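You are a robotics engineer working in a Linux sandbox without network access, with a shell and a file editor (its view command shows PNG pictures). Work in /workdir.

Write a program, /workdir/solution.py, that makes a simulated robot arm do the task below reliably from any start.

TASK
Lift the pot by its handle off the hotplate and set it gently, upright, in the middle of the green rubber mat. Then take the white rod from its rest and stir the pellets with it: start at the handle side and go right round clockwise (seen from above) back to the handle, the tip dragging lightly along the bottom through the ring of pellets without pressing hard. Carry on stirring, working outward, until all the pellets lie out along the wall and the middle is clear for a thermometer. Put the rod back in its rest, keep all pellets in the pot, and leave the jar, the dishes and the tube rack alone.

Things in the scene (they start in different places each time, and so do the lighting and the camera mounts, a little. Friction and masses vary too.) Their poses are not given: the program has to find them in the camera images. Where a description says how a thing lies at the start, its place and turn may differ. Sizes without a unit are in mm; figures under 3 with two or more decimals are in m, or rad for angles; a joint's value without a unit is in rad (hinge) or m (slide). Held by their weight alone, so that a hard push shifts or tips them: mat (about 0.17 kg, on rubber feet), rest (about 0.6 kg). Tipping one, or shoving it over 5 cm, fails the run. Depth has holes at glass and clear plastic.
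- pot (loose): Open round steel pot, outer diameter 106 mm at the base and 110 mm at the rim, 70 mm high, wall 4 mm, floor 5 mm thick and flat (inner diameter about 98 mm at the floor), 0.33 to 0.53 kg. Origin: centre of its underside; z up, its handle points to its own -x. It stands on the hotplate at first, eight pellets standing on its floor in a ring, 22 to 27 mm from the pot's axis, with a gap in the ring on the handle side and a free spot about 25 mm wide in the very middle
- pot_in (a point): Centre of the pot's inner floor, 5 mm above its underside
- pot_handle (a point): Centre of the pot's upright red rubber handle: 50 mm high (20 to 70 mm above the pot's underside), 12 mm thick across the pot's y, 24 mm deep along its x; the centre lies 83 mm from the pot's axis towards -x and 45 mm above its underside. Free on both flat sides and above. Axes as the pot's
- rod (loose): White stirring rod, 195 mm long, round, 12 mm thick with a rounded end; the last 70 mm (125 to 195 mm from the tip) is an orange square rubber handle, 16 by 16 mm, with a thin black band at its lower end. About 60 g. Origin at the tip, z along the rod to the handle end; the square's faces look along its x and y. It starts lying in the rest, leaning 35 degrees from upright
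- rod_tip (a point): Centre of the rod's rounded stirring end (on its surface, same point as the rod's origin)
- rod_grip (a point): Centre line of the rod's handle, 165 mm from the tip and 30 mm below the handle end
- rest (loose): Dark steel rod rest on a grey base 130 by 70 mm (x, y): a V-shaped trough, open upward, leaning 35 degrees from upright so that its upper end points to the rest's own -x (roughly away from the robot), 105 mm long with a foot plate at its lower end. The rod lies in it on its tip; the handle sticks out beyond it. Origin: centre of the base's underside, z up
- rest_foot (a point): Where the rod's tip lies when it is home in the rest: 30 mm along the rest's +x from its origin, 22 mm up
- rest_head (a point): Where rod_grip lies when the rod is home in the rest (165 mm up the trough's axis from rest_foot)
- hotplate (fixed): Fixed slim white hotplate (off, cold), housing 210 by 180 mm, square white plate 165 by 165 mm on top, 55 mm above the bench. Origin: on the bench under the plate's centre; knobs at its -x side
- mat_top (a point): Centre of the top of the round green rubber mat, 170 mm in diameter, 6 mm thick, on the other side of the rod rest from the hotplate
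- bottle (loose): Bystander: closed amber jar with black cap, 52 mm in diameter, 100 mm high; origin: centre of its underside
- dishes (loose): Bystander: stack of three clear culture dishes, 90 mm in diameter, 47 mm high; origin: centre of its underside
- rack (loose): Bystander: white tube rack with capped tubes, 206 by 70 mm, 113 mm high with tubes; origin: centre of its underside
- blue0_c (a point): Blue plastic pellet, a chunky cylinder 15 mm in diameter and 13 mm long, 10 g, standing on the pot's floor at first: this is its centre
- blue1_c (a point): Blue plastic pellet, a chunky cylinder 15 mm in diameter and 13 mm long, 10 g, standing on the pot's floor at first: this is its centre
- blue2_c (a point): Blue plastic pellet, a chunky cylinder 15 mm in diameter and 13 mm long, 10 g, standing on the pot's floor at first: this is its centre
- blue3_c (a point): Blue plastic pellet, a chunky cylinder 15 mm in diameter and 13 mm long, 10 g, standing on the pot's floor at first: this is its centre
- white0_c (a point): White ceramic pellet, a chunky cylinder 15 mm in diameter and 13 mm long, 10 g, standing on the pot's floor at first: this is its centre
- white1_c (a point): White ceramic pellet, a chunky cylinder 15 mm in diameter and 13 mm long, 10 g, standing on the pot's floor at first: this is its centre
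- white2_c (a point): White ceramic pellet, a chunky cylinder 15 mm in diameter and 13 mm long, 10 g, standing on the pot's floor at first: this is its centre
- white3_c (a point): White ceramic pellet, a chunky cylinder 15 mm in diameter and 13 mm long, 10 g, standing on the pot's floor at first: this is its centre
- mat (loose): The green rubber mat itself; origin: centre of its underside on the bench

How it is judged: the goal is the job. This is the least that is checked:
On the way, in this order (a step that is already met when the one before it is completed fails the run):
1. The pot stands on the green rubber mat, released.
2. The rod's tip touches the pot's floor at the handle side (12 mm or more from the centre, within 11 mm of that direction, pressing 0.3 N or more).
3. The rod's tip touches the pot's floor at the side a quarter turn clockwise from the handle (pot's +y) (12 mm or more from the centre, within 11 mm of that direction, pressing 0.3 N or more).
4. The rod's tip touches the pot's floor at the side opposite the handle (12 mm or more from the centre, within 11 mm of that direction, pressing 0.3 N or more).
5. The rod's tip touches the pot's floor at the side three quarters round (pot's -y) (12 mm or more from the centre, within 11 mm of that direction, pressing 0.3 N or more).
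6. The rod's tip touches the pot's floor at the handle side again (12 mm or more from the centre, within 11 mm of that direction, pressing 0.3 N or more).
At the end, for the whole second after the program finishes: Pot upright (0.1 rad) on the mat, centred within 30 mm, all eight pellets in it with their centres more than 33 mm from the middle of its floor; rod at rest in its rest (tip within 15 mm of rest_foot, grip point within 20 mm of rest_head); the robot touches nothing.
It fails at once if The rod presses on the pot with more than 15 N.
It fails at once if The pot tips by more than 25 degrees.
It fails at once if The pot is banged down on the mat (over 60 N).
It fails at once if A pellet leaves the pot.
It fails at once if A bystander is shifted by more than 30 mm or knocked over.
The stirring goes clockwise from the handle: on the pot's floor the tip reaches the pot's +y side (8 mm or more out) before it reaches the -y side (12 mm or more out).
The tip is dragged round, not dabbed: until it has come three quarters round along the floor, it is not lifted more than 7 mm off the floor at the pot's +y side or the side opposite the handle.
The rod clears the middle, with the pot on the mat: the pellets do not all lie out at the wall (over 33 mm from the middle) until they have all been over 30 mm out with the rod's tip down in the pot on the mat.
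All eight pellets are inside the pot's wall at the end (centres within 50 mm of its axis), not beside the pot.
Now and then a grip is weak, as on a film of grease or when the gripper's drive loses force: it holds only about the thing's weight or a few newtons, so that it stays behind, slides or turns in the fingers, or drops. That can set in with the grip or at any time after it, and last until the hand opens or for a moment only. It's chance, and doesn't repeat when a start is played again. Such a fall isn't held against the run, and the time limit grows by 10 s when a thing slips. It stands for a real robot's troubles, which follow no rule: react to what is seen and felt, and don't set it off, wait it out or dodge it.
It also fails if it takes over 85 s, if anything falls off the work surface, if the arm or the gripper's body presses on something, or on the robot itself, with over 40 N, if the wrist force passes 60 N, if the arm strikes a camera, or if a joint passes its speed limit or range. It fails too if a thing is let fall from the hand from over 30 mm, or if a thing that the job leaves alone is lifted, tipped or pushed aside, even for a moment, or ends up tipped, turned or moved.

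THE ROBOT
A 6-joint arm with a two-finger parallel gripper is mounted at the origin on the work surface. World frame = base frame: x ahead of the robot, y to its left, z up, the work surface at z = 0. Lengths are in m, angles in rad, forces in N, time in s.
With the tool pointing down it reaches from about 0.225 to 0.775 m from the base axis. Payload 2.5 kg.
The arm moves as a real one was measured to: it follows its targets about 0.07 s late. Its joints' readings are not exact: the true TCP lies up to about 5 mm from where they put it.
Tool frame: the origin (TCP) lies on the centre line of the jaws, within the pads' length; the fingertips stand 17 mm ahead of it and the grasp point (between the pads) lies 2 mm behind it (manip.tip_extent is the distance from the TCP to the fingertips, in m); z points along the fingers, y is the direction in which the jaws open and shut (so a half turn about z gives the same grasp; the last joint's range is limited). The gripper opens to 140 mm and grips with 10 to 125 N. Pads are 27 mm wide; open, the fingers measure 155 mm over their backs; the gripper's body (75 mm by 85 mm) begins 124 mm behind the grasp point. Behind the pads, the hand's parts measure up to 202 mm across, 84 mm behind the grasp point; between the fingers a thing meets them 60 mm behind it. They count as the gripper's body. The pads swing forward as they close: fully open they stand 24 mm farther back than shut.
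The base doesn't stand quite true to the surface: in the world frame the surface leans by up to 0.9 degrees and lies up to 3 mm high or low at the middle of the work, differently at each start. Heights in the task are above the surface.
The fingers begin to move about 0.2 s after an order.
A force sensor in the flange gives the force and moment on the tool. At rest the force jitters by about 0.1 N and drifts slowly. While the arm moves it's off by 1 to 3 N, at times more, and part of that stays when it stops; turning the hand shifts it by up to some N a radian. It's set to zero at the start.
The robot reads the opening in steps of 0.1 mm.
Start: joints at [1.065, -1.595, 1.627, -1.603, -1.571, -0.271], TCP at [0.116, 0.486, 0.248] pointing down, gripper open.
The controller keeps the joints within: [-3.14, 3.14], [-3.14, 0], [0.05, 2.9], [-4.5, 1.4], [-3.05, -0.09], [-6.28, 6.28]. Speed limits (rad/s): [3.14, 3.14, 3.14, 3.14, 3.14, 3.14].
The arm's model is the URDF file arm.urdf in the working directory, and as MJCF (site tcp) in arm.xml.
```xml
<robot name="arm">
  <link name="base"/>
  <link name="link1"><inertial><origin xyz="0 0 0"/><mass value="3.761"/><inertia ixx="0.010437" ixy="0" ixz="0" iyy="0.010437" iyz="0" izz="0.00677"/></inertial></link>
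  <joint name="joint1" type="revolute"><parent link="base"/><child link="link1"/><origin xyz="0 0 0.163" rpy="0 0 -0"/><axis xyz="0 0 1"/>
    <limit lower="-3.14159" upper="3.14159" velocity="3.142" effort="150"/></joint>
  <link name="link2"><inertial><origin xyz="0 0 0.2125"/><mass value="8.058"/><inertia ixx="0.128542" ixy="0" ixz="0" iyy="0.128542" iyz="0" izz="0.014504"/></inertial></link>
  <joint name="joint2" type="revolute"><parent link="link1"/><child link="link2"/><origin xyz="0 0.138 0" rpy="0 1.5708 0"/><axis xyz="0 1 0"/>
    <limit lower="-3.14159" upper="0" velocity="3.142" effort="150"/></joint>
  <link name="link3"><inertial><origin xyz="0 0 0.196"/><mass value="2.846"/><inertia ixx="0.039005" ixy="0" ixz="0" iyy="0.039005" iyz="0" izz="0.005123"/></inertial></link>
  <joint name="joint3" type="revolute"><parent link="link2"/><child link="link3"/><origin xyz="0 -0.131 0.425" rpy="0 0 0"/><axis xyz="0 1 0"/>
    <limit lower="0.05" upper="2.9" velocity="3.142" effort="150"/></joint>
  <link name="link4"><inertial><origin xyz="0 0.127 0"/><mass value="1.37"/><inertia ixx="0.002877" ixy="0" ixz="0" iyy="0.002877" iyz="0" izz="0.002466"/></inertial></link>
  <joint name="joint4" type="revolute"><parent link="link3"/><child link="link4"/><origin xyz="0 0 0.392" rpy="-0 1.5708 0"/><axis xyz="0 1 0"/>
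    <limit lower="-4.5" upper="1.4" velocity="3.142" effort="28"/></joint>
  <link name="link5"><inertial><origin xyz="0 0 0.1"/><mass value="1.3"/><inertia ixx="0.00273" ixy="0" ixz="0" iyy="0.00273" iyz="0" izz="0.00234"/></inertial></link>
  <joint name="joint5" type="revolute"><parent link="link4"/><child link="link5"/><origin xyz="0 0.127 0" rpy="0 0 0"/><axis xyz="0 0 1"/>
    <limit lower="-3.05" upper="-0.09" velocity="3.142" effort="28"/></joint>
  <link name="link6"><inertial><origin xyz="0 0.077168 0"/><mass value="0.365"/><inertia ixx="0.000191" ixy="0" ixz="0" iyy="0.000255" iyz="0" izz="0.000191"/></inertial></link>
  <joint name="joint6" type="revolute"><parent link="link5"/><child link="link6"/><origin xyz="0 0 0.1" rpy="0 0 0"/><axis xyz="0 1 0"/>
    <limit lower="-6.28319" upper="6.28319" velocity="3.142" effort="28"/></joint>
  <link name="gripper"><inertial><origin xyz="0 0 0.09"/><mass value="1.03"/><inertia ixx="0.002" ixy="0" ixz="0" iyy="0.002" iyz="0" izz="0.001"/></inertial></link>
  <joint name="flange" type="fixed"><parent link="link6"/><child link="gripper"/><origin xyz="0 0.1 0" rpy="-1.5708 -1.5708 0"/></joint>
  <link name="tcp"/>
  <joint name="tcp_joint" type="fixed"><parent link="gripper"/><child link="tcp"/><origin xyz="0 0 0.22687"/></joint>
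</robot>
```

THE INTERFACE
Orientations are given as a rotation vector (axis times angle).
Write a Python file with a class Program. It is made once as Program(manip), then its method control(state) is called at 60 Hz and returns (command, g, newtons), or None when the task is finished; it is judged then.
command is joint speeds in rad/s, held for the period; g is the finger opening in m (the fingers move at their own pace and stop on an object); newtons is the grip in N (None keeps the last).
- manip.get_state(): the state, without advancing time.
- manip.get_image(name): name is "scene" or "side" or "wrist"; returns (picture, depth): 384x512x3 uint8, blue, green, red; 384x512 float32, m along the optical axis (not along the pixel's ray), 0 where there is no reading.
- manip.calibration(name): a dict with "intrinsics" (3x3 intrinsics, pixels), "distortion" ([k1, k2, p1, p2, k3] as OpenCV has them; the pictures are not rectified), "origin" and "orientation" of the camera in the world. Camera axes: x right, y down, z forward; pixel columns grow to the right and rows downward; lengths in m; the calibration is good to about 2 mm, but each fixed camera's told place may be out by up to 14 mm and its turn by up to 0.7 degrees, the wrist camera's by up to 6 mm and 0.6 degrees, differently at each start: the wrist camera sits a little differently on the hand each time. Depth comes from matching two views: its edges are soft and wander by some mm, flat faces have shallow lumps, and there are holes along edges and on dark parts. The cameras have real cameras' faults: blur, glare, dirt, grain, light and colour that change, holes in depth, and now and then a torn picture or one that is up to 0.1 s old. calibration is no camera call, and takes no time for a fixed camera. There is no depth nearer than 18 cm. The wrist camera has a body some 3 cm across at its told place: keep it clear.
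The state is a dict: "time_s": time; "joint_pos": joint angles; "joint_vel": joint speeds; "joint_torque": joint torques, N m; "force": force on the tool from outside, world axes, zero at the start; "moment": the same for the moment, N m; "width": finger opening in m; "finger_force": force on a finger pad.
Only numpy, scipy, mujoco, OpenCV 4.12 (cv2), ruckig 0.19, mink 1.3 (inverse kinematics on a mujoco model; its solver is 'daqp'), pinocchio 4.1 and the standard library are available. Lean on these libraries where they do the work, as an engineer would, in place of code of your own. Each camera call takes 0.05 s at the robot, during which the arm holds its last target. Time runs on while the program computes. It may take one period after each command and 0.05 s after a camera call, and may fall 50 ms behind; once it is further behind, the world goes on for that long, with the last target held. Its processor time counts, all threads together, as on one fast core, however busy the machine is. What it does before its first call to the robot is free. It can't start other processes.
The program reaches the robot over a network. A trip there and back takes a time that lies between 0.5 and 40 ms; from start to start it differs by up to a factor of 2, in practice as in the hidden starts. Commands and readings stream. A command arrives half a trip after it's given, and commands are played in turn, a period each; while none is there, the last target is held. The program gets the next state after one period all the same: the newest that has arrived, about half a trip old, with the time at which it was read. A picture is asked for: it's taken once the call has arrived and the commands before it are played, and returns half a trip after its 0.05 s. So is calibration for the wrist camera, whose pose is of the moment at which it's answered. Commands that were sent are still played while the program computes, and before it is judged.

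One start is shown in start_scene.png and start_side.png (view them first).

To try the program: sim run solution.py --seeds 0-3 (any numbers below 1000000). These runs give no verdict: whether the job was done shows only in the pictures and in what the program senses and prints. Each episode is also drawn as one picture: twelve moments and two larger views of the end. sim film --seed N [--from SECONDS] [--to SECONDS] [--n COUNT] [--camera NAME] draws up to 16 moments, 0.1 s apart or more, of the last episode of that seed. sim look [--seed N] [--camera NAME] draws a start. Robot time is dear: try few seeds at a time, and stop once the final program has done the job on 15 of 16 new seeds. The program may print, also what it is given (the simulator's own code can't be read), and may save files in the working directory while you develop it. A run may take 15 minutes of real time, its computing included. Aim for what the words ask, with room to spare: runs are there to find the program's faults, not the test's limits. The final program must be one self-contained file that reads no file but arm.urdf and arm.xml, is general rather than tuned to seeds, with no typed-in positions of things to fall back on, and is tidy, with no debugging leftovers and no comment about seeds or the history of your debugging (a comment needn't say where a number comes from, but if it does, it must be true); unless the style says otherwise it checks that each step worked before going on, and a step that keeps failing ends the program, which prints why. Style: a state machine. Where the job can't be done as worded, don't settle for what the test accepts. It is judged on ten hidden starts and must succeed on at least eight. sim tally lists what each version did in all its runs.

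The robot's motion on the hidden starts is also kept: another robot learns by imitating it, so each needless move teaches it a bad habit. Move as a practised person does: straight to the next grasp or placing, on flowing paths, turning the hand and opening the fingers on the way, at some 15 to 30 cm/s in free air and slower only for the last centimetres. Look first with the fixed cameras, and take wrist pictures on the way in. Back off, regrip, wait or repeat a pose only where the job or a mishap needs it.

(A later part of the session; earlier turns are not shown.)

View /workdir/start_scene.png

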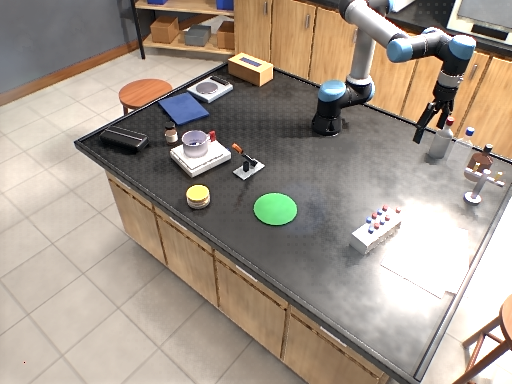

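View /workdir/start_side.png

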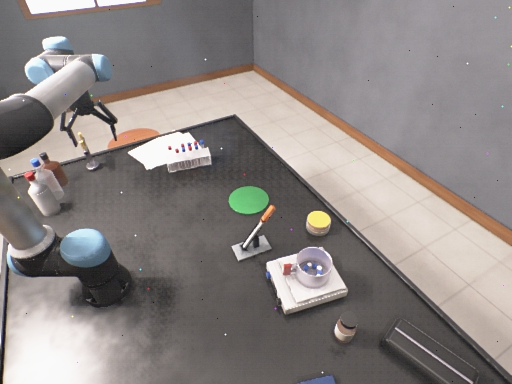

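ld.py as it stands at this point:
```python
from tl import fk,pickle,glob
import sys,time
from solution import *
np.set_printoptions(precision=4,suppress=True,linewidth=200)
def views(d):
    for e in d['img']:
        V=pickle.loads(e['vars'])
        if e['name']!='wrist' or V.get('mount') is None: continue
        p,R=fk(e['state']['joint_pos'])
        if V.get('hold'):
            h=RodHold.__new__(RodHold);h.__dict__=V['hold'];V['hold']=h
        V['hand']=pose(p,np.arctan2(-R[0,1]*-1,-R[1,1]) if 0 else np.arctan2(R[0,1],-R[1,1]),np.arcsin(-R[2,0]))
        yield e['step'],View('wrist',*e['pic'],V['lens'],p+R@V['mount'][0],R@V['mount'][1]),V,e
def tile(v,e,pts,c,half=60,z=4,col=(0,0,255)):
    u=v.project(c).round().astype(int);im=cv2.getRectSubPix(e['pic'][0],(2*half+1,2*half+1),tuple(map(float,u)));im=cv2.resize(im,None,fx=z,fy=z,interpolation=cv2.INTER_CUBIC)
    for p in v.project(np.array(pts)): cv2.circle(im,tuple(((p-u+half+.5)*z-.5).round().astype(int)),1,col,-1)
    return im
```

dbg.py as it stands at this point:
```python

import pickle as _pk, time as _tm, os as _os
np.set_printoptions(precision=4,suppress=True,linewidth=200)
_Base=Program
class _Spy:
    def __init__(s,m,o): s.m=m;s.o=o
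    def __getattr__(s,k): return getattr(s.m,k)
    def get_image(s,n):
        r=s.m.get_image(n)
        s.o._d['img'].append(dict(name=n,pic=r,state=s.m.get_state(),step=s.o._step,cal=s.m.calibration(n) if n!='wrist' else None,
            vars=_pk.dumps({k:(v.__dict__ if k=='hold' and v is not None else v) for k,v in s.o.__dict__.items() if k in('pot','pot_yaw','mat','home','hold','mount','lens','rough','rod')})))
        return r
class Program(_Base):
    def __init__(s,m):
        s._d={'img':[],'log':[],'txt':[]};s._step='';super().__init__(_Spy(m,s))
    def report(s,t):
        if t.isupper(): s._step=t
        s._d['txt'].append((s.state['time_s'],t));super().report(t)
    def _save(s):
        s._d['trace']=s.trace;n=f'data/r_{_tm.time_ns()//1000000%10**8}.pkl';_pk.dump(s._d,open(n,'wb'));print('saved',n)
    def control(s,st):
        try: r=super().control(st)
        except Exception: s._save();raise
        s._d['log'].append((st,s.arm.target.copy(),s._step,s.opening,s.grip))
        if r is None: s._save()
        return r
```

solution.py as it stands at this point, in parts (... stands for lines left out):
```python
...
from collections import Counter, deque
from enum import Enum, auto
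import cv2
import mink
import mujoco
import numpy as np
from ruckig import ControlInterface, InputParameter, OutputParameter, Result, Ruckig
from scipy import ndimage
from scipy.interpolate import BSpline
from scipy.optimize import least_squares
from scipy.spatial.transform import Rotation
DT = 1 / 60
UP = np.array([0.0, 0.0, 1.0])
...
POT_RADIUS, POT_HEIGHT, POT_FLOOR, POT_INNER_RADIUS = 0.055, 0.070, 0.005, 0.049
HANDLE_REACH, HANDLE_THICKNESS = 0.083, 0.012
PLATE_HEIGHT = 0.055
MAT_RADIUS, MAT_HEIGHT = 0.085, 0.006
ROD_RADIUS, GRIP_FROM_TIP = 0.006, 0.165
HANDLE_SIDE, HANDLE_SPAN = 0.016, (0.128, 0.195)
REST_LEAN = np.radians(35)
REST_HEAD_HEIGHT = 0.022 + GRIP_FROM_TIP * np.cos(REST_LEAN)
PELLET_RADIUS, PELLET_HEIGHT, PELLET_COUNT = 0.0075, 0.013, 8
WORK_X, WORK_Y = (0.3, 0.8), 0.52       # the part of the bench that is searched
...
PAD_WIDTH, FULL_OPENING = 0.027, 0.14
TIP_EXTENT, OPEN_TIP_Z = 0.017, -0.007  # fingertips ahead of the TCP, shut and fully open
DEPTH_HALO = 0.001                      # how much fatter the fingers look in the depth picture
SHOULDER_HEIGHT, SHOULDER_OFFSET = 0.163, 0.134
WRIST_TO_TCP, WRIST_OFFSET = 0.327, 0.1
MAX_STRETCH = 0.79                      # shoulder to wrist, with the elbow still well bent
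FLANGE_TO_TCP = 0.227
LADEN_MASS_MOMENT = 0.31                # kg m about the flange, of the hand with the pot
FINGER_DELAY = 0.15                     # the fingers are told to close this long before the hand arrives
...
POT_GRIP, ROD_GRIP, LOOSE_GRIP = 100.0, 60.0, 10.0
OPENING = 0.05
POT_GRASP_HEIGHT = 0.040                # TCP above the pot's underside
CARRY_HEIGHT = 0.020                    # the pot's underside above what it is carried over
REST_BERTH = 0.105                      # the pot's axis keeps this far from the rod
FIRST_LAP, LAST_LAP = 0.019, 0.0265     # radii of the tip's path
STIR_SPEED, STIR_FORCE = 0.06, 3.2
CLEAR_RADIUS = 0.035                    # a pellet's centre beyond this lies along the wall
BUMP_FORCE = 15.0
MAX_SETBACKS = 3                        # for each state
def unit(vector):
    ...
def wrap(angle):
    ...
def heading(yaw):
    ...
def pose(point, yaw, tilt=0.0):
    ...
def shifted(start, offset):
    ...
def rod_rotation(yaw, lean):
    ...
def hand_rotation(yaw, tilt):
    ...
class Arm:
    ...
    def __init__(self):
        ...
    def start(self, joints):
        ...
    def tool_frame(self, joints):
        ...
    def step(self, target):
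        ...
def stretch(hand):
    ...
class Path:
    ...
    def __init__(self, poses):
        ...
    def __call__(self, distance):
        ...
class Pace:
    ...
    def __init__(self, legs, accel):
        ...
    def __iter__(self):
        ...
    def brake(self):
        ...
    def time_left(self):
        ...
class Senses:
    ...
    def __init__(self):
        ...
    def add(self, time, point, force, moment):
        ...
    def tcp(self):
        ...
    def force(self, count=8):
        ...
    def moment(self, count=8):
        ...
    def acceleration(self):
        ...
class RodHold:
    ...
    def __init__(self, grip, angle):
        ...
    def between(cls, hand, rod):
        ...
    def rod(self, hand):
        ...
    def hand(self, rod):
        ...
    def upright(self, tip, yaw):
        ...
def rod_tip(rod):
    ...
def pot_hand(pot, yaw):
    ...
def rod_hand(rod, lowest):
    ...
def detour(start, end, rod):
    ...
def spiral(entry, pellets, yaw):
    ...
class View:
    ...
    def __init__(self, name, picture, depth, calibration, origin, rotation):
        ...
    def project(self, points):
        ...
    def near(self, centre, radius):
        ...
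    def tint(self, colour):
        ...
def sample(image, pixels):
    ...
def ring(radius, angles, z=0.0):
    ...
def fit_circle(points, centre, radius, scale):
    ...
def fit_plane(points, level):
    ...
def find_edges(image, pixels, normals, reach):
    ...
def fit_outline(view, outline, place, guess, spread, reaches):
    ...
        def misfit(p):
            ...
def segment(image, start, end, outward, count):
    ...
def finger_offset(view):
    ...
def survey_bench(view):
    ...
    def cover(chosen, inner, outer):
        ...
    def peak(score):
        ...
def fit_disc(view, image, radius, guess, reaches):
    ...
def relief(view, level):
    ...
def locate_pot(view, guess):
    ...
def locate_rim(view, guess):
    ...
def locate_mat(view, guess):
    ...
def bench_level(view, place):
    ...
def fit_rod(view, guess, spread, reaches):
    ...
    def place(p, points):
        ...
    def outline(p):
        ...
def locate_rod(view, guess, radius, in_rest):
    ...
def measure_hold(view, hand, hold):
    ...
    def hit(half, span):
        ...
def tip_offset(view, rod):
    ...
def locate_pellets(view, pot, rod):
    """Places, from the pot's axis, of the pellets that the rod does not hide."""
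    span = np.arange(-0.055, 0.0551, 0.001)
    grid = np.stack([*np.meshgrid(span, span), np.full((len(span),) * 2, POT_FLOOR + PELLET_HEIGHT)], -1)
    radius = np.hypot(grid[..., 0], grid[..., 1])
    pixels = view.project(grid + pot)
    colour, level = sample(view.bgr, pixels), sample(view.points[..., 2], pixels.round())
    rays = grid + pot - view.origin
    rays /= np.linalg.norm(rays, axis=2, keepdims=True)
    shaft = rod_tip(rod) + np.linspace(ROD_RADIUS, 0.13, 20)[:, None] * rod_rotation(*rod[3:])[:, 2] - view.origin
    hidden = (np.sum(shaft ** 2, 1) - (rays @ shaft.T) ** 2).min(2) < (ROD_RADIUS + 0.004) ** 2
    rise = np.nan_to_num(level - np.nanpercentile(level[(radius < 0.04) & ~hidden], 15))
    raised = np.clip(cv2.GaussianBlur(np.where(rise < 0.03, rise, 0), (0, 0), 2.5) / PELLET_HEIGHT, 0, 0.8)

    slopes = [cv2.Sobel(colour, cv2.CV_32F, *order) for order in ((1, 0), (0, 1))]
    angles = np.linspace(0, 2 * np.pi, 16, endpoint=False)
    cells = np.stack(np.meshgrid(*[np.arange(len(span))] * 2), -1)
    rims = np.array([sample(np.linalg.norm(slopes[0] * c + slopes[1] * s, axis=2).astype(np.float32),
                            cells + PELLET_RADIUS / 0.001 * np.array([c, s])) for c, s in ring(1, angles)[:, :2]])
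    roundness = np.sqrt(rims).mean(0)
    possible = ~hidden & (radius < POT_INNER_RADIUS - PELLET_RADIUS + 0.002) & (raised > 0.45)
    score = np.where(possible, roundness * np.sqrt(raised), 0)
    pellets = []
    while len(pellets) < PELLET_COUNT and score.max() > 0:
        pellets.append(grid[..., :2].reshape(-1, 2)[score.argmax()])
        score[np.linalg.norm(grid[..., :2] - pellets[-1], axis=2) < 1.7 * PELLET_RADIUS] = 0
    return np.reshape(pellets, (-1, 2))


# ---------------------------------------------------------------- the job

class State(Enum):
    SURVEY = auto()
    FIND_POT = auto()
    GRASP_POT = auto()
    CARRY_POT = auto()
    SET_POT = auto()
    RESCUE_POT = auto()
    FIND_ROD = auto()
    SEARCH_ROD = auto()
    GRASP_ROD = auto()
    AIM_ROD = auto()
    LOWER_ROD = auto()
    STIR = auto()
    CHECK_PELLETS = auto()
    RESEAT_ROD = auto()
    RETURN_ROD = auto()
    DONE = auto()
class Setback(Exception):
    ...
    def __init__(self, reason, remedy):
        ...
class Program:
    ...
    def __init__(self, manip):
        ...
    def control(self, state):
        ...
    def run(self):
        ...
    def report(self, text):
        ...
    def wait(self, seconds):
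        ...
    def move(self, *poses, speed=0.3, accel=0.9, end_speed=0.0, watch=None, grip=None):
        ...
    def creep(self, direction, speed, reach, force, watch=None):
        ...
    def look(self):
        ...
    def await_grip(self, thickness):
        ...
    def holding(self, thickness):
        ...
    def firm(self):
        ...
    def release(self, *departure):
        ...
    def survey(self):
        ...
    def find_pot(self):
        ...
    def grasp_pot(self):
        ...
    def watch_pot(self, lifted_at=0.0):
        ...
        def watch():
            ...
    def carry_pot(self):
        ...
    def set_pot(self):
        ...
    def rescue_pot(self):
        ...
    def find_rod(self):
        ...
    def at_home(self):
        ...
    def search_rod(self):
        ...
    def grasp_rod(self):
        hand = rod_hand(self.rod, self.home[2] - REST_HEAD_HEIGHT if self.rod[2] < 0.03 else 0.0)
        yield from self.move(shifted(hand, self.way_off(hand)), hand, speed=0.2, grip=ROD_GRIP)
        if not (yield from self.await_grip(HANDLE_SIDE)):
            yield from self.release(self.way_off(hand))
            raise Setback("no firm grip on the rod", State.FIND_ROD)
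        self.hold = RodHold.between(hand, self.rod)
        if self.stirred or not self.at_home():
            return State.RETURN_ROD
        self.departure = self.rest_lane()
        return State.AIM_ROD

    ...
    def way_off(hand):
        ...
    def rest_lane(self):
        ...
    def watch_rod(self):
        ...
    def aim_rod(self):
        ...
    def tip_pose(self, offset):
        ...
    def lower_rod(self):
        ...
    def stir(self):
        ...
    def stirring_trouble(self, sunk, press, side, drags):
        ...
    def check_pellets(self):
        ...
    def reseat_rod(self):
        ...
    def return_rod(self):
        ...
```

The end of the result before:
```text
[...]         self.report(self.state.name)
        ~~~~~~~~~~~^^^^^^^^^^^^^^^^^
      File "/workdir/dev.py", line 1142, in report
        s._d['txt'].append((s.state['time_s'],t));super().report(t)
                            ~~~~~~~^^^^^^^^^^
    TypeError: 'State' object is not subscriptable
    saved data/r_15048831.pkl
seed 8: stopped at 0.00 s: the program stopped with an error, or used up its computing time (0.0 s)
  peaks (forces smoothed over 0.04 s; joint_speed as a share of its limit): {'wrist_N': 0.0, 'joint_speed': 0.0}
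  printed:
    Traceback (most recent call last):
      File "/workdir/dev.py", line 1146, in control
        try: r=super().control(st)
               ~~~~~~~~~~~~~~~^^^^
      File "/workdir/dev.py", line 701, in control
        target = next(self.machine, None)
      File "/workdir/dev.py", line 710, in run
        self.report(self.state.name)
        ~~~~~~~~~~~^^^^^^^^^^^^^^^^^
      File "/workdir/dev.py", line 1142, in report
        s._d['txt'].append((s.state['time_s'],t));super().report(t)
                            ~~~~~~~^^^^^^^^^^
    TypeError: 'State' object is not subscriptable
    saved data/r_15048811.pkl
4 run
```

```bash
cd /workdir; rm data/*; sed -i "s/s.state\['time_s'\]/s.reading['time_s']/; s/{_tm.time_ns()\/\/1000000%10\*\*8}/{_tm.time_ns()\/\/100000%10**9}/" dbg.py; cat > a10.py <<'E'
from ld import *
T=[]
for f in sorted(glob.glob('old/r_*')):
    d=pickle.load(open(f,'rb'))
    for step,v,V,e in views(d):
        if step in('GRASP_ROD','RETURN_ROD'):
            r=locate_rod(v,V['home'],.08,True);R=rod_rotation(*r[3:]);print(r)
            pts=np.array([[-.008,0,z-.165] for z in np.arange(.13,.196,.01)]+[[x,0,.03] for x in(-.004,0,.004)])@R.T+r[:3]
            print((sample(v.depth,v.project(pts)[None].round())[0]-(pts-v.origin)@v.rotation[:,2])*1e3)
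            a=tile(v,e,pts,r[:3]-.03*R[:,2],50,4);h=cv2.applyColorMap(np.clip((v.depth-.25)/.2*255,0,255).astype(np.uint8),cv2.COLORMAP_TURBO);h[v.depth==0]=0
            T.append(np.vstack([a,tile(v,{'pic':[h]},pts,r[:3]-.03*R[:,2],50,4)]))
cv2.imwrite('m.png',np.hstack(T))
E
python a10.py
```

View /workdir/m.png

```text
[ 0.6175 -0.0659  0.1594 -0.1069  0.6102]
[10.704   4.8807  0.66    0.0049 -0.6061  1.7203  1.8632  0.4714 -0.7759  0.4762]
[ 0.619  -0.0659  0.1593 -0.1065  0.6106]
[ 0.1902 -0.2578 -0.7077 -0.0914  3.6667  1.4577 -0.6053  0.9792  1.9494  5.5212]
[ 0.6039  0.0157  0.1594 -0.1265  0.6106]
[ 0.3083 -0.4961  3.5477  0.5637  0.9888 -1.6816 -0.7222  0.1511  1.1018  2.2946]
[ 0.611   0.0166  0.1802 -0.08    0.6106]
[28.3293 28.2556 30.6054 30.8751 32.4142 30.7159 32.8794 25.3658 26.2824 24.3699]
```

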